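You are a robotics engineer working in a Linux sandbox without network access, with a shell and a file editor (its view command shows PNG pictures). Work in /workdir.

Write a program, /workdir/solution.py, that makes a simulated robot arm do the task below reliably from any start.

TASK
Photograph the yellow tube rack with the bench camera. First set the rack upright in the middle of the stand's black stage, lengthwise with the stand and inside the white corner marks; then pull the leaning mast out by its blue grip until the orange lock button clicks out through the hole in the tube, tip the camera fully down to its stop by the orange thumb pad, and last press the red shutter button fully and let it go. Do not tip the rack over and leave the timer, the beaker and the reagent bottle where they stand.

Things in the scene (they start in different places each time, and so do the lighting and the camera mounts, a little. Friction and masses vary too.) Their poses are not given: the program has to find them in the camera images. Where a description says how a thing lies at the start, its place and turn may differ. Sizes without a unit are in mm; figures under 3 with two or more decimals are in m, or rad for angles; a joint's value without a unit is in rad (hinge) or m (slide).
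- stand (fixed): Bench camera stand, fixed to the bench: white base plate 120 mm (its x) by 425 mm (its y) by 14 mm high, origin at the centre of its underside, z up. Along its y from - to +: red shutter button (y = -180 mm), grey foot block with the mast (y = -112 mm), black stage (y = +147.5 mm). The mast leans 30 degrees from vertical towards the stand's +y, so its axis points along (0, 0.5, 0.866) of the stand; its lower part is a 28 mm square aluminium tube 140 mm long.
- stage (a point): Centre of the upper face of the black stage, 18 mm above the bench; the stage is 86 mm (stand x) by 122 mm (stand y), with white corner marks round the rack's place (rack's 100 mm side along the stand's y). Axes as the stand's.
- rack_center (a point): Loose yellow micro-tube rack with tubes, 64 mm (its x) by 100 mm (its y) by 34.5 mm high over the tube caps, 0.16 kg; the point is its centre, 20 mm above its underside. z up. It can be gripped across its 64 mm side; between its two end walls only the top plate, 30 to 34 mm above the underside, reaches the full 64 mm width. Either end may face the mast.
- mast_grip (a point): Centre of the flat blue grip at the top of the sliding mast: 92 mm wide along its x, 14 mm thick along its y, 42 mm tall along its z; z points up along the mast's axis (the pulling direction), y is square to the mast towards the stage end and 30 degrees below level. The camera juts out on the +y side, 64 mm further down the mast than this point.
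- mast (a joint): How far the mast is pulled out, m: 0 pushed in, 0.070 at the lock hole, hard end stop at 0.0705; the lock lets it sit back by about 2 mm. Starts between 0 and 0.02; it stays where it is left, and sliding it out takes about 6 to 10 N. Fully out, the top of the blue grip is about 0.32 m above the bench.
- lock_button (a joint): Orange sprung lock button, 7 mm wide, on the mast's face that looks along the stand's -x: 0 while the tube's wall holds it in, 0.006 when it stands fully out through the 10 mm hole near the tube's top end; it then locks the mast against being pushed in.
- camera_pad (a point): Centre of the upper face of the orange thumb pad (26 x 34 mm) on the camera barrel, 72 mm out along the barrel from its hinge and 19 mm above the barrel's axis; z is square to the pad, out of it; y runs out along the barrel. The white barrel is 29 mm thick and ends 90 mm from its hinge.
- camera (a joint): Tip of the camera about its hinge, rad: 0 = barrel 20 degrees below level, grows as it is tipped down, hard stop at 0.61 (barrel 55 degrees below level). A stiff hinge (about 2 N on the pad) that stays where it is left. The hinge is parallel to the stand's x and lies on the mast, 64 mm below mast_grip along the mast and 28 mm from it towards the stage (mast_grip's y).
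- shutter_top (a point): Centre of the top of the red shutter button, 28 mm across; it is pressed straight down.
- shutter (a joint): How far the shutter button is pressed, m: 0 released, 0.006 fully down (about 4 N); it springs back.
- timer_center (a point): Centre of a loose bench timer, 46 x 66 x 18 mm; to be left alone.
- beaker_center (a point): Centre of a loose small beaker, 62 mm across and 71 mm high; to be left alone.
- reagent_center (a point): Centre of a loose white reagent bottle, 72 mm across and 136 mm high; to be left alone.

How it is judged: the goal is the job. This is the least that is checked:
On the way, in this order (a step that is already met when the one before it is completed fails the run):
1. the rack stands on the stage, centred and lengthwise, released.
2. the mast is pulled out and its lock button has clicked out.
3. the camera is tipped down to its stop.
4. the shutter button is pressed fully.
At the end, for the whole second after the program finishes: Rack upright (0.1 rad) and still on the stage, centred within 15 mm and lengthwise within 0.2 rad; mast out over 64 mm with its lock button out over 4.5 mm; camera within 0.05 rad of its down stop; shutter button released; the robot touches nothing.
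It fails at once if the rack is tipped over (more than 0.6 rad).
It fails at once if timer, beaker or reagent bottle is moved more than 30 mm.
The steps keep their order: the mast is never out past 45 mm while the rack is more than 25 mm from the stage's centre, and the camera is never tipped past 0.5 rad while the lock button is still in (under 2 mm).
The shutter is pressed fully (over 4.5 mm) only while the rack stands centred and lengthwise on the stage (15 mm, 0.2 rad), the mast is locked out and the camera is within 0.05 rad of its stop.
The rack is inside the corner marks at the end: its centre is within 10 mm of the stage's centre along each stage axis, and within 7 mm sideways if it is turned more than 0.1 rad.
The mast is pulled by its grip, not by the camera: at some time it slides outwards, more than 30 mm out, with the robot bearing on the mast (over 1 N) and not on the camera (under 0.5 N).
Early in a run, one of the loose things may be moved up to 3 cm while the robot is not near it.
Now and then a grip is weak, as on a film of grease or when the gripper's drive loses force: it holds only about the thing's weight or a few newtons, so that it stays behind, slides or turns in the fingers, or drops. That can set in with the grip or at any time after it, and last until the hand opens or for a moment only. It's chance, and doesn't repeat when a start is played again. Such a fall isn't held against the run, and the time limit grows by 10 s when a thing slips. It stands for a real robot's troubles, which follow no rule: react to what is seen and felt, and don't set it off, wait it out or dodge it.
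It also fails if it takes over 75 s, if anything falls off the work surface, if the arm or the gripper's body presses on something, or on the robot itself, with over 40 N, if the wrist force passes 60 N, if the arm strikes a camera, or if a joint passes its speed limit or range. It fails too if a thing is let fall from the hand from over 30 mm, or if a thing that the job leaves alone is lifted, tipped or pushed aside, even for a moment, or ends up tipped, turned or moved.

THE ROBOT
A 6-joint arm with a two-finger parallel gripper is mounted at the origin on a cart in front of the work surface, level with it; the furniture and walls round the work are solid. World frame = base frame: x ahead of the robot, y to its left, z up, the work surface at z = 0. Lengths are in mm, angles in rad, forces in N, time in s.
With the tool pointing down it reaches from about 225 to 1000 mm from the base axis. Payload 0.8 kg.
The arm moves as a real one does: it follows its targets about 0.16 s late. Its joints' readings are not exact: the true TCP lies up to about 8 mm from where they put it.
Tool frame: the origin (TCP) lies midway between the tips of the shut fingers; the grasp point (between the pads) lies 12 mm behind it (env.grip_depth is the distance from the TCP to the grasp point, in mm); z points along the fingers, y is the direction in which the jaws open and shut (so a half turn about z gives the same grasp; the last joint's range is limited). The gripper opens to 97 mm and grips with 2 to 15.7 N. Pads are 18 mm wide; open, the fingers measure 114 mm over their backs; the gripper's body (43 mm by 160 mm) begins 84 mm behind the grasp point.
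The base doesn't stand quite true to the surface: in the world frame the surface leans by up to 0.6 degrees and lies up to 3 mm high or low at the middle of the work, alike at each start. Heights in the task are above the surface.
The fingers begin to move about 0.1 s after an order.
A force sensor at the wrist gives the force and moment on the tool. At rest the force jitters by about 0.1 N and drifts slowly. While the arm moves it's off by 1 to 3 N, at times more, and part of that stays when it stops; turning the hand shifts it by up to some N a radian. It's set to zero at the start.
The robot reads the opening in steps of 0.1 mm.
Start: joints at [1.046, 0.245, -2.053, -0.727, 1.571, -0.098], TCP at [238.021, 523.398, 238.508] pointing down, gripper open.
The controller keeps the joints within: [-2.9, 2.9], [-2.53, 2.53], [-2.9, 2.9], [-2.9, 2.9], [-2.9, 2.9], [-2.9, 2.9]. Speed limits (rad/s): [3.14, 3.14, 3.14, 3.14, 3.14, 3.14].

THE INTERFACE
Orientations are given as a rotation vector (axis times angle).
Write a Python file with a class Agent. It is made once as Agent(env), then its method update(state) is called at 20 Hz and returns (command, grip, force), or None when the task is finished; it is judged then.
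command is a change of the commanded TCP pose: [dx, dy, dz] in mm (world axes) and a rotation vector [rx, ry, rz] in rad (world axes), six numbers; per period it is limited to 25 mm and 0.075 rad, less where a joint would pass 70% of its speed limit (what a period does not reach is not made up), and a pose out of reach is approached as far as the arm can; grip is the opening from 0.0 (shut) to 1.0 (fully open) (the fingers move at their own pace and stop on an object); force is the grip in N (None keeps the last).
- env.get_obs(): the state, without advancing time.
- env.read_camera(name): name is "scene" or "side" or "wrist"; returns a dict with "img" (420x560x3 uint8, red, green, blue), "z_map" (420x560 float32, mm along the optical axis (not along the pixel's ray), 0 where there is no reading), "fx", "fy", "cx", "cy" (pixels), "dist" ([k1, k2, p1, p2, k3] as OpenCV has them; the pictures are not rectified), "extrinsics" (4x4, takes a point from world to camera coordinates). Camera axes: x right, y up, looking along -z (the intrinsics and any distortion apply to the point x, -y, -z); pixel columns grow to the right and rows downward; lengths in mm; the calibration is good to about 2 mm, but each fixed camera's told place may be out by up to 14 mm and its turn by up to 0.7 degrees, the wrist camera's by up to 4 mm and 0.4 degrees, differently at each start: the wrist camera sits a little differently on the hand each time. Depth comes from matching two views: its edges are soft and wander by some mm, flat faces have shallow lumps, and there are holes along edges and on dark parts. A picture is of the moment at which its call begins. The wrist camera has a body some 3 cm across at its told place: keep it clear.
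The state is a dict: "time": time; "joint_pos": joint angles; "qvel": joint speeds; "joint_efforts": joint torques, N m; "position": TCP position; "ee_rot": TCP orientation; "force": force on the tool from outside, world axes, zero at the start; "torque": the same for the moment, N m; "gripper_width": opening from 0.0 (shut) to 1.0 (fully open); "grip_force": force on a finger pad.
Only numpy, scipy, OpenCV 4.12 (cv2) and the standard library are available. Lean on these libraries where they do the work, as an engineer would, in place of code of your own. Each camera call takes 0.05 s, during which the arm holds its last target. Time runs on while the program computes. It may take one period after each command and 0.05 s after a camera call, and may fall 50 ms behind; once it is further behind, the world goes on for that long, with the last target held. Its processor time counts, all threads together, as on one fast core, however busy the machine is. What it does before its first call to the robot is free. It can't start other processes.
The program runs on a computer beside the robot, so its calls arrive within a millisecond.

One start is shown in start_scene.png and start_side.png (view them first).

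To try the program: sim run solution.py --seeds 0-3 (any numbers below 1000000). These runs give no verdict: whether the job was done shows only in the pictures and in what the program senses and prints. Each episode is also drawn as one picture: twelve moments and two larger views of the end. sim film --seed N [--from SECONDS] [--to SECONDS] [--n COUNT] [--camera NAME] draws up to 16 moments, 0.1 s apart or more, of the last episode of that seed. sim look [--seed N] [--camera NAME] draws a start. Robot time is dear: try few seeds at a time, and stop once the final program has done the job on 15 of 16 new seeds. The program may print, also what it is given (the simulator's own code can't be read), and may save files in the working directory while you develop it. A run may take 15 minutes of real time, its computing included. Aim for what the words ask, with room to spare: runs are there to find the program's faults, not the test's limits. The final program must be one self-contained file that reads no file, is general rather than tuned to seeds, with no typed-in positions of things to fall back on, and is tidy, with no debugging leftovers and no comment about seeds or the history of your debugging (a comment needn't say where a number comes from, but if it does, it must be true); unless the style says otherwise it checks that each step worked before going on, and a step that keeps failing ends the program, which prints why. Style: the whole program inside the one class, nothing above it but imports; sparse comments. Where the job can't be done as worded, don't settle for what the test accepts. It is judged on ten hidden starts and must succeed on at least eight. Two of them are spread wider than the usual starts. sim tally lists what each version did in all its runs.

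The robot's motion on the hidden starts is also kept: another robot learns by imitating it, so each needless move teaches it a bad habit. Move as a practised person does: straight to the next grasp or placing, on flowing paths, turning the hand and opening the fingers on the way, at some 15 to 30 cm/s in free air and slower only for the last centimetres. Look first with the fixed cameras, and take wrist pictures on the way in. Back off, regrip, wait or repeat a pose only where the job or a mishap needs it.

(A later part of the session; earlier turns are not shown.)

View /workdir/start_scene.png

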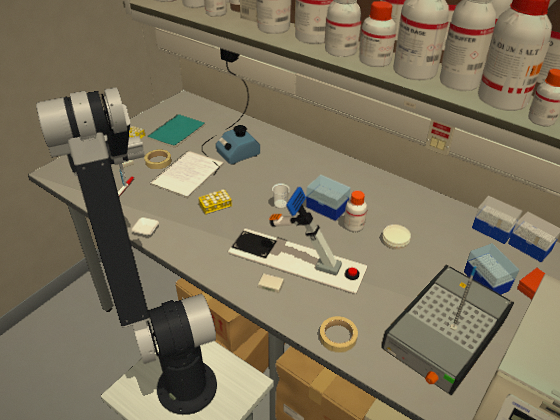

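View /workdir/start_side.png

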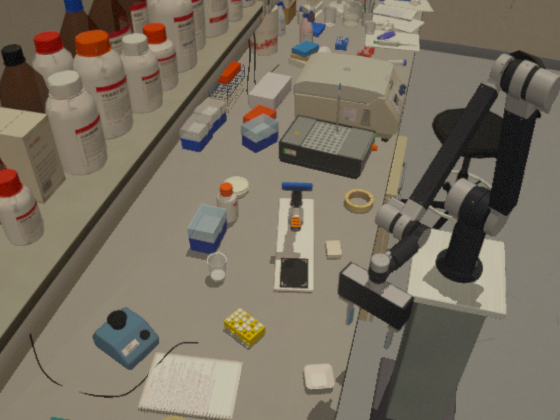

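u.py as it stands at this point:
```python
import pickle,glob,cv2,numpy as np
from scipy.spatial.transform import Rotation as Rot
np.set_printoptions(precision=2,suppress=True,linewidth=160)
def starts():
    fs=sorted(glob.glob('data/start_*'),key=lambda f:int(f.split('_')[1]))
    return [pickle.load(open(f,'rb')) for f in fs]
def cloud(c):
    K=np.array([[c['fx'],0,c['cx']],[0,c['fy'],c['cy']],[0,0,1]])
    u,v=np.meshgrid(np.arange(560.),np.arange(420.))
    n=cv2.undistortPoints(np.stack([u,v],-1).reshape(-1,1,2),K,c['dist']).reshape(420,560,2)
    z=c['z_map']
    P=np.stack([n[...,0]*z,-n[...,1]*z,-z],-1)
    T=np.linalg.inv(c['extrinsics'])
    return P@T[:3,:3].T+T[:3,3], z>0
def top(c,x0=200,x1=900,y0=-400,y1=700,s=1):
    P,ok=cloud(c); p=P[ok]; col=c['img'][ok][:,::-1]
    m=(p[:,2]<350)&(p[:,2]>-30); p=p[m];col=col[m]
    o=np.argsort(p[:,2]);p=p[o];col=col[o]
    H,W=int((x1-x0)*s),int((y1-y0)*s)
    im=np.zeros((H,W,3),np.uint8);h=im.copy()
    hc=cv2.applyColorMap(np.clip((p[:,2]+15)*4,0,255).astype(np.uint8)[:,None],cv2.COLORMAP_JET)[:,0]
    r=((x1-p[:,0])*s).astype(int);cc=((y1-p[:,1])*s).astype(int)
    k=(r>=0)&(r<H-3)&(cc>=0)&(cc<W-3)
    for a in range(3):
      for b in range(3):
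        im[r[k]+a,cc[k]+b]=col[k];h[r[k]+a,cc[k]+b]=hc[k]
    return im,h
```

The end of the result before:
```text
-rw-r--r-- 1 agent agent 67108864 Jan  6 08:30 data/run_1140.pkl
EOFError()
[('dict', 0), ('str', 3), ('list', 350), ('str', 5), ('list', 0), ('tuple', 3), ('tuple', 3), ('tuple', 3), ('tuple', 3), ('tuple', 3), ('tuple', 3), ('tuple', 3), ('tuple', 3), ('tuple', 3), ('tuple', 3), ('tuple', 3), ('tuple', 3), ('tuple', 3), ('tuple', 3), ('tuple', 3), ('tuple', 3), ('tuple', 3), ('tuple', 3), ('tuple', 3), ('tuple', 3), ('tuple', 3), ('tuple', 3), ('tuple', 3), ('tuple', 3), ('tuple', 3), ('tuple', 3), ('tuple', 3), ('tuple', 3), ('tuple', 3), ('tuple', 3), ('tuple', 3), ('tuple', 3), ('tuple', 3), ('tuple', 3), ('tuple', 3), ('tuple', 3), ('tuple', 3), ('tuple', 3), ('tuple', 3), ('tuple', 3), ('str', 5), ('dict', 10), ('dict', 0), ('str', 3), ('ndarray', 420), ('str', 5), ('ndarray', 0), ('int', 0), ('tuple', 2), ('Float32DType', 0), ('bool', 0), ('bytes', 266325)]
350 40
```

```bash
cd /workdir; cat >> u.py <<'E'
def sheet(shots,f='t.png',cols=5,sc=.7):
    ims=[]
    for n,st,c in shots:
        im=cv2.resize(c['img'][:,:,::-1],None,fx=sc,fy=sc,interpolation=cv2.INTER_AREA);cv2.putText(im,'%s %.2f'%(n,st['time']),(4,16),0,.55,(0,255,255),1);ims.append(im)
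    while len(ims)%cols: ims.append(0*ims[0])
    cv2.imwrite(f,np.vstack([np.hstack(ims[i:i+cols]) for i in range(0,len(ims),cols)]))
def trace(log,a,b):
    for l in log:
        s=l['st']
        if a<=s['time']<=b:
            R=Rot.from_rotvec(s['ee_rot']).as_matrix()
            print('%.2f'%s['time'],s['position'],'err',(l['target'][:3,3]-s['position'])@R,'F',s['force']@R,'w %.1f g %.1f cpu %.0f'%(s['gripper_width']*97,s['grip_force'],l['cpu']*1e3))
E
python3 - <<'E'
from u import *
r=pickle.load(open('data/r0.pkl','rb'))
sheet(r['shots'][3:])
trace(r['log'],1.6,3.4);print();trace(r['log'],4.6,6.2);print();trace(r['log'],8.2,12.7);print();trace(r['log'],13.7,15.8);print();trace(r['log'],18.2,19.7)
E
```

View /workdir/t.png

```text
1.60 [460.63 481.99  98.98] err [-6.35  7.55 50.84] F [ 0.92 -0.74  0.22] w 92.0 g 0.0 cpu 0
1.65 [463.25 481.67  88.74] err [-4.99  5.6  48.99] F [ 0.84 -0.72 -1.72] w 92.0 g 0.0 cpu 0
1.70 [465.67 481.7   77.23] err [-3.84  3.52 44.1 ] F [ 0.5  -0.99 -0.19] w 92.0 g 0.0 cpu 0
1.75 [467.01 481.29  64.9 ] err [-2.82  2.71 36.67] F [ 1.11 -0.86  0.6 ] w 92.0 g 0.0 cpu 0
1.80 [467.74 480.84  53.68] err [-2.08  2.41 28.4 ] F [ 1.28 -1.54  0.82] w 92.0 g 0.0 cpu 1
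1.85 [468.12 480.51  44.4 ] err [-1.61  2.28 20.68] F [-0.1  -0.93  0.97] w 92.0 g 0.0 cpu 1
1.90 [468.36 480.29  37.15] err [-1.31  2.18 13.44] F [-0.08 -1.01  0.49] w 92.0 g 0.0 cpu 0
1.95 [468.48 480.16  31.8 ] err [-1.13  2.14  8.09] F [-0.06 -0.54  0.78] w 92.0 g 0.0 cpu 0
2.00 [468.68 480.05  28.24] err [-0.93  2.02  4.53] F [ 0.3  -1.39  0.44] w 92.0 g 0.0 cpu 1
2.05 [469.26 480.29  26.51] err [-0.81  1.39  2.8 ] F [ 0.26 -0.92  0.37] w 88.7 g 0.0 cpu 0
2.10 [469.92 480.63  25.9 ] err [-0.73  0.65  2.19] F [ 0.53 -1.4  -0.01] w 82.8 g 0.0 cpu 0
2.15 [470.45 480.9   25.77] err [-0.66  0.05  2.07] F [ 0.75 -1.31  0.4 ] w 75.9 g 0.0 cpu 0
2.20 [470.81 481.04  25.75] err [-0.59 -0.33  2.05] F [ 0.58 -1.56  0.1 ] w 68.6 g 0.0 cpu 0
2.25 [470.98 481.1   25.71] err [-0.54 -0.51  2.01] F [ 0.57 -2.6  -1.63] w 64.0 g 15.7 cpu 0
2.30 [471.06 481.15  25.71] err [-0.54 -0.61  2.01] F [ 0.79 -2.57 -2.12] w 64.0 g 15.7 cpu 0
2.35 [471.13 481.19  25.71] err [-0.54 -0.69  2.  ] F [ 0.6  -2.83 -2.84] w 64.0 g 15.7 cpu 0
2.40 [471.22 481.25  25.7 ] err [-0.53 -0.79  2.  ] F [ 0.72 -3.03 -3.49] w 64.0 g 15.7 cpu 0
2.45 [471.31 481.3   25.69] err [-0.53 -0.9   1.99] F [ 0.8  -3.29 -4.33] w 64.0 g 15.7 cpu 0
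2.50 [471.4  481.35  25.69] err [-0.52 -0.99  1.98] F [ 0.67 -3.64 -5.22] w 64.0 g 15.7 cpu 0
2.55 [471.47 481.4   25.69] err [-0.52 -1.08  1.98] F [ 0.6  -3.71 -5.55] w 64.0 g 15.7 cpu 0
2.60 [471.51 481.42  25.69] err [-0.52 -1.12  1.98] F [ 0.64 -3.67 -5.7 ] w 64.0 g 15.7 cpu 0
2.65 [471.52 481.42  25.69] err [-0.52 -1.13  1.98] F [ 0.58 -3.56 -5.62] w 64.0 g 15.7 cpu 0
2.70 [471.52 481.42  25.68] err [-0.52 -1.13  1.98] F [ 0.67 -3.6  -5.65] w 64.0 g 15.7 cpu 0
2.75 [471.52 481.42  25.69] err [-0.51 -1.14  1.98] F [ 0.69 -3.77 -5.7 ] w 64.0 g 15.7 cpu 1
2.80 [471.52 481.42  25.69] err [-0.52 -1.14  1.98] F [ 0.57 -3.61 -5.69] w 64.0 g 15.7 cpu 0
2.85 [471.52 481.42  25.68] err [-0.52 -1.13  1.98] F [ 0.64 -3.76 -5.65] w 64.0 g 15.7 cpu 0
2.90 [471.52 481.42  25.68] err [-0.55 -1.19 -3.86] F [ 0.52 -3.61 -5.66] w 64.0 g 15.7 cpu 21
3.00 [471.52 481.42  25.68] err [-0.77 -1.3  -9.27] F [ 0.47 -3.74 -5.66] w 64.0 g 15.7 cpu 0
3.05 [471.52 481.42  25.69] err [ -1.49  -1.5  -16.4 ] F [ 0.57 -3.66 -5.64] w 64.0 g 15.7 cpu 0
3.10 [471.37 481.24  25.73] err [ -3.35  -1.7  -25.03] F [ 1.04  0.57 -0.9 ] w 64.0 g 15.7 cpu 0
3.15 [470.25 479.94  26.49] err [-12.65  -2.04 -39.12] F [ 0.39 -1.69  3.84] w 64.0 g 15.7 cpu 21
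3.25 [471.59 479.15  37.8 ] err [-19.48  -4.07 -32.79] F [ 0.44 -1.21  1.65] w 64.0 g 15.7 cpu 0
3.30 [473.22 478.1   45.56] err [-28.44  -6.55 -28.65] F [ 0.77 -1.28  2.87] w 64.0 g 15.7 cpu 0
3.35 [475.99 475.03  54.7 ] err [-36.48  -8.91 -21.92] F [ 0.33 -2.15  1.52] w 64.0 g 15.7 cpu 0
3.40 [479.38 469.68  63.22] err [-48.58 -11.2  -15.53] F [ 0.96 -1.85  0.54] w 64.0 g 15.7 cpu 19

4.60 [591.94 227.34  68.91] err [-1.78  2.   22.33] F [0.36 0.78 1.36] w 64.0 g 15.7 cpu 0
4.65 [592.42 226.02  61.61] err [-0.57  1.28 15.63] F [-0.08  0.61  2.46] w 64.0 g 15.7 cpu 0
4.70 [592.2  225.51  55.22] err [0.01 1.4  9.84] F [-0.98 -0.27  2.22] w 64.0 g 15.7 cpu 0
4.75 [592.02 225.45  50.75] err [0.13 1.56 5.97] F [-0.62 -0.5   1.99] w 64.0 g 15.7 cpu 0
4.80 [592.02 225.45  48.08] err [0.13 1.55 3.9 ] F [-0.18 -0.49  2.58] w 64.0 g 15.7 cpu 0
4.85 [592.17 225.48  46.66] err [0.05 1.41 3.07] F [-0.25 -0.12  2.22] w 64.0 g 15.7 cpu 0
4.90 [592.4  225.55  45.88] err [-0.06  1.21  2.9 ] F [-0.16 -0.29  2.  ] w 64.0 g 15.7 cpu 0
4.95 [592.95 225.7   45.56] err [-0.35  0.7   3.17] F [ 0.23 -0.19  1.9 ] w 64.0 g 15.7 cpu 0
5.00 [593.45 225.84  45.27] err [-0.61  0.25  3.49] F [-0.02 -0.09  1.77] w 64.0 g 15.7 cpu 0
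5.05 [593.7  225.91  44.82] err [-0.74  0.02  3.64] F [-0.04 -0.32  1.82] w 64.0 g 15.7 cpu 0
5.10 [593.77 225.94  44.23] err [-0.78 -0.05  3.65] F [ 0.02 -0.58  2.11] w 64.0 g 15.7 cpu 0
5.15 [593.78 225.94  43.58] err [-0.78 -0.05  3.59] F [-0.27 -0.81  2.19] w 64.0 g 15.7 cpu 0
5.20 [593.78 225.94  42.91] err [-0.78 -0.05  3.53] F [-0.35 -0.3   2.03] w 64.0 g 15.7 cpu 0
5.25 [593.82 225.93  42.28] err [-0.78 -0.09  3.49] F [-1.55 -1.   -1.54] w 64.0 g 15.7 cpu 0
5.30 [593.93 225.95  42.13] err [-0.83 -0.2   3.35] F [ -4.78  -6.19 -10.45] w 64.0 g 15.7 cpu 0
5.35 [594.05 226.    42.13] err [-0.9  -0.3   3.34] F [ -4.55  -6.22 -10.92] w 64.0 g 15.7 cpu 0
5.40 [594.21 226.06  42.09] err [-1.01 -0.45  3.3 ] F [ -5.86  -8.7  -14.49] w 64.0 g 15.7 cpu 0
5.45 [594.6  226.16  41.73] err [-1.19 -0.81  2.94] F [ 0.09 -0.03 -0.73] w 67.1 g 0.0 cpu 0
5.50 [594.52 226.13  40.96] err [-1.14 -0.73  2.17] F [-0.37 -0.52 -0.1 ] w 73.2 g 0.0 cpu 0
5.55 [594.32 226.09  40.32] err [-1.05 -0.55  1.53] F [ 0.1  -0.15 -0.39] w 79.6 g 0.0 cpu 1
5.60 [594.21 226.06  39.97] err [-0.99 -0.44  1.19] F [-0.09 -0.35 -0.03] w 82.5 g 0.0 cpu 0
5.65 [594.17 226.04  39.82] err [-0.97 -0.4   1.03] F [ 0.07 -0.44 -0.13] w 83.4 g 0.0 cpu 0
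5.70 [594.15 226.04  39.77] err [-0.96 -0.39  0.99] F [ 0.08 -0.39 -0.02] w 83.8 g 0.0 cpu 0
5.75 [594.15 226.04  39.76] err [-0.96 -0.38  0.98] F [ 0.01 -0.26  0.04] w 83.9 g 0.0 cpu 0
5.80 [594.15 226.04  39.76] err [-0.96 -0.38  0.98] F [ 0.07 -0.32  0.04] w 84.0 g 0.0 cpu 0
5.85 [594.15 226.04  39.76] err [-0.96 -0.38  0.98] F [ 0.01 -0.27 -0.  ] w 84.0 g 0.0 cpu 0
5.90 [594.15 226.04  39.76] err [-0.93 -0.4  -5.8 ] F [ 0.05 -0.3  -0.06] w 84.0 g 0.0 cpu 34
6.00 [594.15 226.04  39.76] err [ -0.9   -0.41 -11.52] F [ 0.08 -0.17 -0.09] w 84.0 g 0.0 cpu 0
6.05 [594.14 226.04  39.76] err [ -0.82  -0.42 -19.05] F [ 0.03 -0.22 -0.3 ] w 84.0 g 0.0 cpu 0
6.10 [593.12 225.66  39.65] err [ -0.17   0.34 -28.33] F [ 0.37 -0.22  0.65] w 84.0 g 0.0 cpu 0
6.15 [592.19 225.39  42.11] err [  0.55   0.87 -49.22] F [ 0.11 -0.65  0.48] w 84.0 g 0.0 cpu 30

8.25 [563.77  90.91 251.01] err [-2.54 -0.2  29.28] F [1.85 1.37 1.99] w 45.0 g 0.0 cpu 0
8.30 [562.67  86.82 244.7 ] err [-2.23 -0.53 22.55] F [2.02 1.17 1.21] w 45.0 g 0.0 cpu 0
8.35 [562.22  83.66 240.23] err [-2.43 -0.94 17.6 ] F [0.99 2.15 1.02] w 45.0 g 0.0 cpu 0
8.40 [561.86  81.32 236.84] err [-2.59 -1.31 13.48] F [1.54 1.55 0.37] w 45.0 g 0.0 cpu 16
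8.50 [560.71  78.64 231.68] err [-2.04 -1.26  7.58] F [1.47 0.83 0.76] w 45.0 g 0.0 cpu 0
8.55 [560.2   78.02 229.95] err [-1.68 -1.04  5.73] F [1.62 0.91 1.02] w 45.0 g 0.0 cpu 0
8.60 [559.82  77.69 228.72] err [-1.37 -0.79  4.46] F [1.62 0.95 1.04] w 41.8 g 0.0 cpu 0
8.65 [559.54  77.52 227.86] err [-1.13 -0.57  3.59] F [1.58 1.28 1.37] w 35.8 g 0.0 cpu 0
8.70 [559.31  77.42 227.22] err [-0.93 -0.38  2.96] F [1.49 1.15 0.72] w 28.9 g 0.0 cpu 0
8.75 [559.12  77.35 226.74] err [-0.76 -0.24  2.49] F [1.66 0.78 0.56] w 21.7 g 0.0 cpu 0
8.80 [558.99  76.92 226.54] err [-0.73 -0.54  2.09] F [-2.35  7.24 -1.82] w 14.2 g 3.5 cpu 0
8.85 [558.89  76.72 226.38] err [-0.68 -0.64  1.85] F [-0.02  3.26 -1.08] w 14.1 g 15.7 cpu 0
8.90 [558.9   76.72 226.38] err [-0.68 -0.64  1.84] F [-0.87  3.37 -1.17] w 14.1 g 15.7 cpu 0
8.95 [558.9   76.72 226.38] err [-0.69 -0.64  1.84] F [-0.9   3.33 -1.22] w 14.1 g 15.7 cpu 0
9.00 [558.9   76.72 226.38] err [-0.69 -0.64  1.84] F [-0.81  3.34 -1.19] w 14.1 g 15.7 cpu 0
9.05 [558.9   76.72 226.37] err [-0.69 -0.64  1.84] F [-0.79  3.4  -1.13] w 14.1 g 15.7 cpu 0
9.10 [558.9   76.72 226.38] err [-0.69 -0.64  1.84] F [-0.83  3.26 -1.26] w 14.1 g 15.7 cpu 0
9.15 [558.9   76.72 226.38] err [-0.69 -0.64  1.85] F [-0.63  3.79 -1.36] w 14.1 g 15.7 cpu 0
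9.20 [558.87  76.61 226.12] err [-0.68 -0.61  1.56] F [-0.53  5.62 -2.92] w 14.1 g 15.7 cpu 1
9.25 [558.89  76.61 226.1 ] err [-0.7  -0.6   1.55] F [-2.31  7.16 -4.98] w 14.1 g 15.7 cpu 0
9.30 [558.89  76.61 226.11] err [-0.71 -0.6   1.56] F [-2.34  7.22 -5.02] w 14.1 g 15.7 cpu 0
9.35 [558.89  76.61 226.11] err [-0.71 -0.6   1.56] F [-2.3   7.21 -5.  ] w 14.1 g 15.7 cpu 0
9.40 [558.9   76.61 226.11] err [-0.71 -0.6   1.56] F [-2.26  7.2  -5.01] w 14.1 g 15.7 cpu 0
9.45 [558.89  76.61 226.11] err [-0.69 -0.6  -2.83] F [-2.35  7.16 -4.99] w 14.1 g 15.7 cpu 23
9.55 [558.89  76.61 226.11] err [-0.67 -0.59 -6.33] F [-2.37  7.2  -5.08] w 14.1 g 15.7 cpu 0
9.60 [558.89  76.61 226.1 ] err [-0.66 -0.58 -9.83] F [-2.33  7.22 -5.08] w 14.1 g 15.7 cpu 0
9.65 [558.81  76.59 226.13] err [ -0.57  -0.62 -13.33] F [ 4.43  3.8  -4.2 ] w 14.1 g 15.7 cpu 0
9.70 [558.67  76.61 226.25] err [ -0.47  -0.66 -20.24] F [13.63 -2.96  7.23] w 14.1 g 15.7 cpu 19
9.80 [558.77  77.42 227.74] err [ -0.54  -0.66 -22.03] F [11.44 -3.12  7.39] w 14.1 g 15.8 cpu 1
9.85 [558.83  77.98 228.72] err [ -0.55  -0.6  -24.41] F [12.14 -1.25  8.02] w 14.1 g 15.8 cpu 0
9.90 [559.06  79.05 230.69] err [ -0.58  -0.59 -25.66] F [10.69 -1.44  8.45] w 14.2 g 15.8 cpu 0
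9.95 [559.38  80.55 233.4 ] err [ -0.62  -0.56 -29.54] F [10.09 -1.12  8.2 ] w 14.2 g 15.8 cpu 19
10.05 [560.11  83.7  239.11] err [ -0.54  -0.64 -26.48] F [ 8.8  -0.91  7.67] w 14.2 g 15.9 cpu 0
10.10 [560.42  85.09 241.64] err [ -0.52  -0.66 -27.08] F [10.55 -0.69  8.11] w 14.2 g 15.9 cpu 0
10.15 [560.8   86.75 244.65] err [ -0.51  -0.67 -27.12] F [ 9.25 -0.97  8.16] w 14.2 g 15.9 cpu 0
10.20 [561.2   88.51 247.83] err [ -0.53  -0.66 -30.47] F [ 8.2  -0.01  8.08] w 14.2 g 15.9 cpu 16
10.30 [561.95  91.75 253.71] err [ -0.45  -0.75 -27.22] F [7.68 1.61 7.66] w 14.2 g 15.9 cpu 0
10.35 [562.25  93.13 256.23] err [ -0.42  -0.76 -27.83] F [8.76 1.2  8.9 ] w 14.2 g 15.9 cpu 0
10.40 [562.63  94.78 259.22] err [ -0.41  -0.77 -27.89] F [7.21 1.41 7.78] w 14.2 g 15.9 cpu 1
10.45 [563.02  96.54 262.4 ] err [ -0.41  -0.77 -29.72] F [6.69 1.43 8.15] w 14.2 g 15.9 cpu 12
10.55 [563.78  99.78 268.28] err [ -0.27  -0.9  -23.26] F [5.99 3.06 7.51] w 14.2 g 15.9 cpu 0
10.60 [564.07 101.09 270.65] err [ -0.21  -0.95 -21.29] F [6.73 2.88 8.03] w 14.2 g 15.9 cpu 0
10.65 [564.38 102.38 273.  ] err [ -0.17  -0.99 -19.34] F [5.67 3.85 7.54] w 14.2 g 15.9 cpu 0
10.70 [564.61 103.41 274.85] err [ -0.13  -1.02 -17.96] F [5.48 3.93 7.28] w 14.2 g 15.9 cpu 0
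10.75 [564.78 104.15 276.2 ] err [ -0.1   -1.05 -17.17] F [4.89 4.07 7.6 ] w 14.2 g 15.9 cpu 0
10.80 [564.91 104.69 277.19] err [ -0.08  -1.06 -16.78] F [4.7  4.05 7.97] w 14.2 g 16.0 cpu 0
10.85 [565.   105.13 277.98] err [ -0.07  -1.07 -16.62] F [4.88 3.73 8.15] w 14.2 g 16.0 cpu 0
10.90 [565.09 105.51 278.68] err [ -0.07  -1.08 -16.57] F [5.35 3.66 7.82] w 14.2 g 15.9 cpu 0
10.95 [565.18 105.87 279.34] err [ -0.07  -1.08 -16.57] F [5.3  3.68 7.98] w 14.2 g 15.9 cpu 0
11.00 [565.26 106.23 279.98] err [ -0.06  -1.09 -16.58] F [5.1  3.57 8.09] w 14.2 g 15.9 cpu 0
11.05 [565.33 106.57 280.61] err [ -0.06  -1.09 -16.61] F [5.24 3.59 7.77] w 14.2 g 15.9 cpu 0
11.10 [565.42 106.92 281.24] err [ -0.06  -1.1  -16.63] F [4.84 4.08 8.23] w 14.2 g 16.0 cpu 0
11.15 [565.5  107.26 281.87] err [ -0.05  -1.11 -16.66] F [4.36 3.85 8.13] w 14.2 g 16.0 cpu 0
11.20 [565.58 107.61 282.5 ] err [ -0.05  -1.11 -16.68] F [4.16 3.72 8.03] w 14.2 g 16.0 cpu 0
11.25 [565.66 107.96 283.13] err [ -0.04  -1.12 -16.71] F [4.41 4.01 7.85] w 14.2 g 16.0 cpu 0
11.30 [565.74 108.31 283.76] err [ -0.04  -1.12 -16.73] F [4.02 4.59 7.78] w 14.2 g 16.0 cpu 0
11.35 [565.82 108.67 284.42] err [ -0.04  -1.13 -16.73] F [3.75 4.5  7.57] w 14.2 g 16.0 cpu 1
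11.40 [565.91 109.04 285.09] err [ -0.03  -1.13 -16.71] F [3.88 4.56 7.65] w 14.2 g 16.0 cpu 0
11.45 [565.98 109.4  285.74] err [ -0.02  -1.14 -16.72] F [3.88 4.43 8.17] w 14.2 g 16.0 cpu 0
11.50 [566.08 109.82 286.49] err [ -0.01  -1.14 -16.6 ] F [2.71 4.65 7.08] w 14.2 g 15.9 cpu 0
11.55 [566.19 110.25 287.27] err [ -0.    -1.15 -16.45] F [2.62 5.15 6.3 ] w 14.2 g 15.9 cpu 0
11.60 [566.2  110.52 287.77] err [  0.04  -1.17 -16.64] F [ 5.68  3.44 11.48] w 14.2 g 16.0 cpu 1
11.65 [566.16 110.51 287.81] err [  0.07  -1.2  -16.61] F [ 9.58  0.85 14.05] w 14.2 g 15.9 cpu 0
11.70 [566.11 110.52 287.85] err [  0.11  -1.22 -16.58] F [12.79 -1.4  17.72] w 14.2 g 15.9 cpu 0
11.75 [566.08 110.52 287.9 ] err [  0.13  -1.25 -16.54] F [15.72 -3.32 20.6 ] w 14.2 g 15.8 cpu 0
11.80 [566.06 110.52 287.92] err [  0.15  -1.26 -16.53] F [17.17 -4.6  21.71] w 14.2 g 15.8 cpu 0
11.85 [566.02 110.53 287.94] err [  0.18  -1.27 -16.51] F [17.95 -5.02 22.52] w 14.2 g 15.8 cpu 0
11.90 [566.02 110.53 287.94] err [  0.18  -1.27 -16.51] F [18.61 -5.65 22.8 ] w 14.2 g 15.8 cpu 0
11.95 [566.02 110.53 287.95] err [  0.18  -1.27 -16.51] F [18.94 -5.94 23.14] w 14.2 g 15.8 cpu 31
12.10 [566.01 110.53 287.95] err [  0.19  -1.28 -16.5 ] F [19.16 -6.13 23.4 ] w 14.2 g 15.8 cpu 0
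12.15 [566.01 110.53 287.95] err [  0.19  -1.28 -16.5 ] F [19.26 -6.21 23.33] w 14.2 g 15.8 cpu 0
12.20 [565.92 112.44 289.17] err [  0.76  -0.38 -14.53] F [1.89 1.13 1.6 ] w 17.5 g 0.0 cpu 0
12.25 [566.94 113.99 291.13] err [  0.24   0.1  -11.94] F [1.38 0.1  0.78] w 23.5 g 0.0 cpu 0
12.30 [567.66 115.33 293.07] err [-0.06  0.37 -9.51] F [1.25 0.51 0.84] w 30.4 g 0.0 cpu 0
12.35 [568.02 116.5  294.94] err [-0.08  0.46 -7.28] F [1.68 0.32 0.59] w 36.4 g 0.0 cpu 0
12.40 [568.31 117.5  296.68] err [-0.08  0.47 -5.25] F [0.79 0.58 0.92] w 38.7 g 0.0 cpu 0
12.45 [568.5  118.32 298.14] err [-0.04  0.46 -3.57] F [0.78 1.12 0.27] w 39.5 g 0.0 cpu 0
12.50 [568.61 118.94 299.27] err [ 0.    0.43 -2.27] F [1.34 0.5  0.43] w 39.9 g 0.0 cpu 0
12.55 [568.68 119.4  300.11] err [ 0.02  0.5  -3.2 ] F [1.34 0.75 0.22] w 39.9 g 0.0 cpu 16
12.65 [568.77 119.95 301.14] err [ 0.07  0.57 -5.47] F [1.51 0.83 0.51] w 40.0 g 0.0 cpu 0
12.70 [568.73 120.17 301.59] err [  0.27   0.53 -10.13] F [1.5  1.1  0.99] w 40.0 g 0.0 cpu 0

13.70 [586.32 194.46 247.64] err [ 0.14 -4.99 26.82] F [1.3  0.35 1.34] w 0.5 g 0.0 cpu 0
13.75 [585.09 191.98 240.84] err [ 0.77 -4.3  22.46] F [0.96 0.48 0.7 ] w 0.5 g 0.0 cpu 0
13.80 [584.27 189.52 235.56] err [ 0.97 -5.76 22.04] F [1.02 2.09 1.27] w 0.5 g 0.0 cpu 16
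13.90 [583.63 185.78 227.83] err [ 0.75 -5.09 16.36] F [0.95 1.3  1.24] w 0.5 g 0.0 cpu 0
13.95 [583.75 184.49 224.87] err [ 0.32 -5.41 16.01] F [0.61 1.39 0.69] w 0.5 g 0.0 cpu 0
14.00 [583.85 183.26 221.55] err [-0.07 -5.41 15.44] F [ 1.1   1.11 -0.19] w 0.5 g 0.0 cpu 0
14.05 [583.72 182.06 218.05] err [-0.24 -6.41 17.52] F [ 0.29  1.74 -0.23] w 0.5 g 0.5 cpu 19
14.15 [583.36 180.48 211.63] err [-0.24 -4.6  14.37] F [ 1.24 -1.06 -1.63] w 0.5 g 0.9 cpu 0
14.20 [583.27 179.82 208.95] err [-0.31 -4.4  14.7 ] F [ 1.   -0.73 -1.72] w 0.5 g 0.9 cpu 0
14.25 [583.07 178.81 205.85] err [-0.35 -4.16 14.51] F [ 1.44 -0.56 -1.13] w 0.5 g 0.9 cpu 0
14.30 [582.77 177.54 202.52] err [-0.37 -4.77 16.86] F [ 1.58 -0.94 -1.58] w 0.5 g 0.9 cpu 13
14.40 [582.08 174.98 196.44] err [-0.28 -3.66 13.31] F [ 2.57 -0.3  -0.31] w 0.5 g 0.9 cpu 0
14.45 [581.89 173.9  193.95] err [-0.35 -3.26 12.21] F [ 1.23 -0.28 -0.85] w 0.5 g 0.8 cpu 1
14.50 [581.58 172.58 191.1 ] err [-0.36 -2.28  9.88] F [ 1.52 -0.12 -1.83] w 0.5 g 1.0 cpu 0
14.55 [581.25 171.25 188.27] err [-0.36 -1.34  7.56] F [ 2.12 -0.17 -0.92] w 0.5 g 1.0 cpu 0
14.60 [580.95 170.05 185.97] err [-0.34 -0.62  5.73] F [ 2.11 -0.11 -1.  ] w 0.5 g 1.0 cpu 1
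14.65 [580.73 169.15 184.38] err [-0.34 -0.12  4.64] F [ 2.24  0.2  -0.73] w 0.5 g 1.0 cpu 0
14.70 [580.58 168.52 183.37] err [-0.35  0.23  4.18] F [ 2.43 -0.67 -0.81] w 0.5 g 1.0 cpu 0
14.75 [580.47 168.07 182.7 ] err [-0.35  0.49  4.09] F [ 2.4  -1.02 -1.02] w 0.5 g 1.1 cpu 0
14.80 [580.37 167.71 182.18] err [-0.34  0.72  4.18] F [ 2.69 -1.8  -1.25] w 0.5 g 1.2 cpu 1
14.85 [580.23 167.32 181.72] err [-0.3   0.89  4.29] F [ 2.56 -2.01 -1.05] w 0.5 g 1.2 cpu 0
14.90 [579.98 166.74 181.24] err [-0.19  0.91  4.25] F [ 2.24 -1.8  -0.84] w 0.5 g 1.2 cpu 0
14.95 [579.73 166.14 180.74] err [-0.09  0.92  4.17] F [ 2.26 -1.96 -0.92] w 0.5 g 1.2 cpu 0
15.00 [579.48 165.53 180.24] err [-0.    0.93  4.1 ] F [ 2.08 -2.04 -0.86] w 0.5 g 1.3 cpu 0
15.05 [579.26 164.91 179.76] err [0.07 0.93 4.04] F [ 2.02 -1.83 -1.15] w 0.5 g 1.3 cpu 0
15.10 [579.05 164.3  179.29] err [0.12 0.92 4.  ] F [ 1.85 -2.36 -1.54] w 0.5 g 1.3 cpu 0
15.15 [578.94 163.83 178.89] err [0.12 0.99 4.1 ] F [ 1.18 -3.01 -3.76] w 0.5 g 2.8 cpu 0
15.20 [579.02 163.75 178.74] err [0.02 1.24 4.68] F [-0.4  -1.68 -5.75] w 0.5 g 3.6 cpu 0
15.25 [579.06 163.69 178.59] err [-0.04  1.49  5.26] F [-1.47 -0.72 -8.  ] w 0.5 g 4.4 cpu 0
15.30 [579.1  163.61 178.44] err [-0.1   1.54  5.09] F [ -2.82   0.27 -10.05] w 0.5 g 5.3 cpu 0
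15.35 [579.14 163.53 178.28] err [-0.16  1.58  4.93] F [ -3.93   1.37 -12.18] w 0.5 g 6.3 cpu 0
15.40 [579.16 163.48 178.17] err [-0.19  1.62  4.81] F [ -4.93   2.22 -13.88] w 0.5 g 6.9 cpu 0
15.45 [579.17 163.45 178.1 ] err [-0.22  1.65  4.74] F [ -5.4    2.62 -14.82] w 0.5 g 7.2 cpu 0
15.50 [579.18 163.43 178.06] err [-0.53  1.22 -1.73] F [ -5.75   3.08 -15.05] w 0.5 g 7.4 cpu 14
15.60 [579.19 163.41 178.03] err [-1.29  0.76 -7.24] F [ -6.05   3.46 -15.33] w 0.5 g 7.5 cpu 1
15.65 [579.17 163.41 178.03] err [ -3.06   0.61 -14.31] F [ -5.4    3.06 -15.4 ] w 0.5 g 7.6 cpu 1
15.70 [578.9  163.36 178.17] err [ -6.22   1.   -22.54] F [  0.2   -2.91 -12.56] w 0.5 g 7.0 cpu 0
15.75 [578.38 163.56 178.97] err [-18.73   5.61 -40.14] F [ 5.36 -3.34 -2.37] w 0.5 g 2.1 cpu 10

18.20 [517.16 -95.26  49.67] err [-0.05  0.13  7.52] F [1.28 1.82 0.73] w 0.5 g 0.0 cpu 0
18.25 [517.35 -95.27  47.62] err [-0.24  0.18  6.22] F [0.92 1.63 0.35] w 0.5 g 0.0 cpu 0
18.30 [517.5  -95.26  46.19] err [-0.38  0.22  5.54] F [ 1.93  1.   -0.15] w 0.5 g 0.0 cpu 1
18.35 [517.62 -95.25  45.11] err [-0.49  0.27  5.21] F [ 1.67  1.06 -0.32] w 0.5 g 0.0 cpu 0
18.40 [517.68 -95.22  44.18] err [-0.55  0.31  5.03] F [ 1.5   0.89 -0.25] w 0.5 g 0.0 cpu 0
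18.45 [517.7  -95.19  43.28] err [-0.56  0.35  4.88] F [ 1.21  1.11 -0.22] w 0.5 g 0.0 cpu 1
18.50 [517.67 -95.15  42.38] err [-0.53  0.38  4.73] F [ 1.37  1.21 -0.1 ] w 0.5 g 0.0 cpu 0
18.55 [517.63 -95.12  41.47] err [-0.47  0.4   4.56] F [ 1.23  0.97 -0.5 ] w 0.5 g 0.0 cpu 0
18.60 [517.57 -95.09  40.56] err [-0.41  0.41  4.41] F [ 0.99  0.78 -0.19] w 0.5 g 0.0 cpu 0
18.65 [517.57 -95.08  39.73] err [-0.4   0.42  4.32] F [ 0.7   0.82 -1.11] w 0.5 g 0.6 cpu 0
18.70 [517.58 -95.08  38.93] err [-0.41  0.43  4.27] F [ 0.95  1.02 -1.56] w 0.5 g 0.8 cpu 0
18.75 [517.59 -95.08  38.15] err [-0.42  0.43  4.25] F [ 0.57  1.15 -2.18] w 0.5 g 0.9 cpu 0
18.80 [517.6  -95.08  37.38] err [-0.44  0.44  4.23] F [ 0.28  0.63 -2.41] w 0.5 g 1.1 cpu 0
18.85 [517.61 -95.07  36.6 ] err [-0.44  0.44  4.2 ] F [ 0.11  0.78 -2.6 ] w 0.5 g 1.3 cpu 0
18.90 [517.62 -95.07  35.83] err [-0.45  0.44  4.18] F [ 0.37  0.98 -3.02] w 0.5 g 1.5 cpu 0
18.95 [517.62 -95.07  35.07] err [-0.46  0.45  4.17] F [ 0.26  0.81 -3.23] w 0.5 g 1.7 cpu 0
19.00 [517.63 -95.06  34.31] err [-0.46  0.46  4.16] F [ 0.1   1.53 -3.66] w 0.5 g 1.8 cpu 0
19.05 [517.72 -95.08  33.74] err [-0.55  0.47  3.58] F [ -4.97   1.11 -13.69] w 0.5 g 6.7 cpu 1
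19.10 [517.75 -95.08  33.6 ] err [-0.59  0.47  3.44] F [ -7.64   0.92 -20.94] w 0.5 g 10.4 cpu 0
19.15 [517.77 -95.09  33.55] err [-0.61  0.46  3.39] F [ -8.84   0.88 -23.7 ] w 0.5 g 11.7 cpu 0
19.20 [517.78 -95.09  33.51] err [-0.62  0.46  3.36] F [ -9.72   0.82 -25.37] w 0.5 g 12.5 cpu 0
19.25 [517.78 -95.09  33.5 ] err [-0.61  0.47  2.02] F [-10.07   0.71 -25.81] w 0.5 g 12.8 cpu 2
19.30 [517.78 -95.09  33.5 ] err [-0.59  0.48 -1.01] F [-10.15   0.75 -25.92] w 0.5 g 12.8 cpu 0
19.35 [517.78 -95.09  33.5 ] err [-0.56  0.51 -5.78] F [ -9.93   0.71 -25.78] w 0.5 g 12.8 cpu 0
19.40 [517.78 -95.09  33.5 ] err [ -0.52   0.54 -12.31] F [ -9.95   0.86 -25.84] w 0.5 g 12.8 cpu 0
19.45 [517.63 -95.05  33.7 ] err [ -0.35   0.58 -20.38] F [ -0.43   0.81 -15.74] w 0.5 g 7.9 cpu 0
19.50 [516.36 -94.68  34.42] err [  0.83   0.67 -29.45] F [ 4.62  0.9  -2.77] w 0.5 g 1.7 cpu 1
19.55 [515.19 -94.34  37.15] err [  1.84   0.75 -35.46] F [ 3.94  1.24 -1.07] w 0.5 g 1.1 cpu 0
19.60 [513.94 -93.97  42.04] err [  2.92   0.83 -37.56] F [1.59 0.48 1.27] w 0.5 g 0.0 cpu 0
19.65 [513.31 -93.77  48.96] err [  3.52   0.89 -35.88] F [1.23 0.2  0.18] w 0.5 g 0.0 cpu 0
19.70 [512.88 -93.64  56.79] err [  4.02   0.93 -31.53] F [1.6  1.27 0.53] w 0.5 g 0.0 cpu 1
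```

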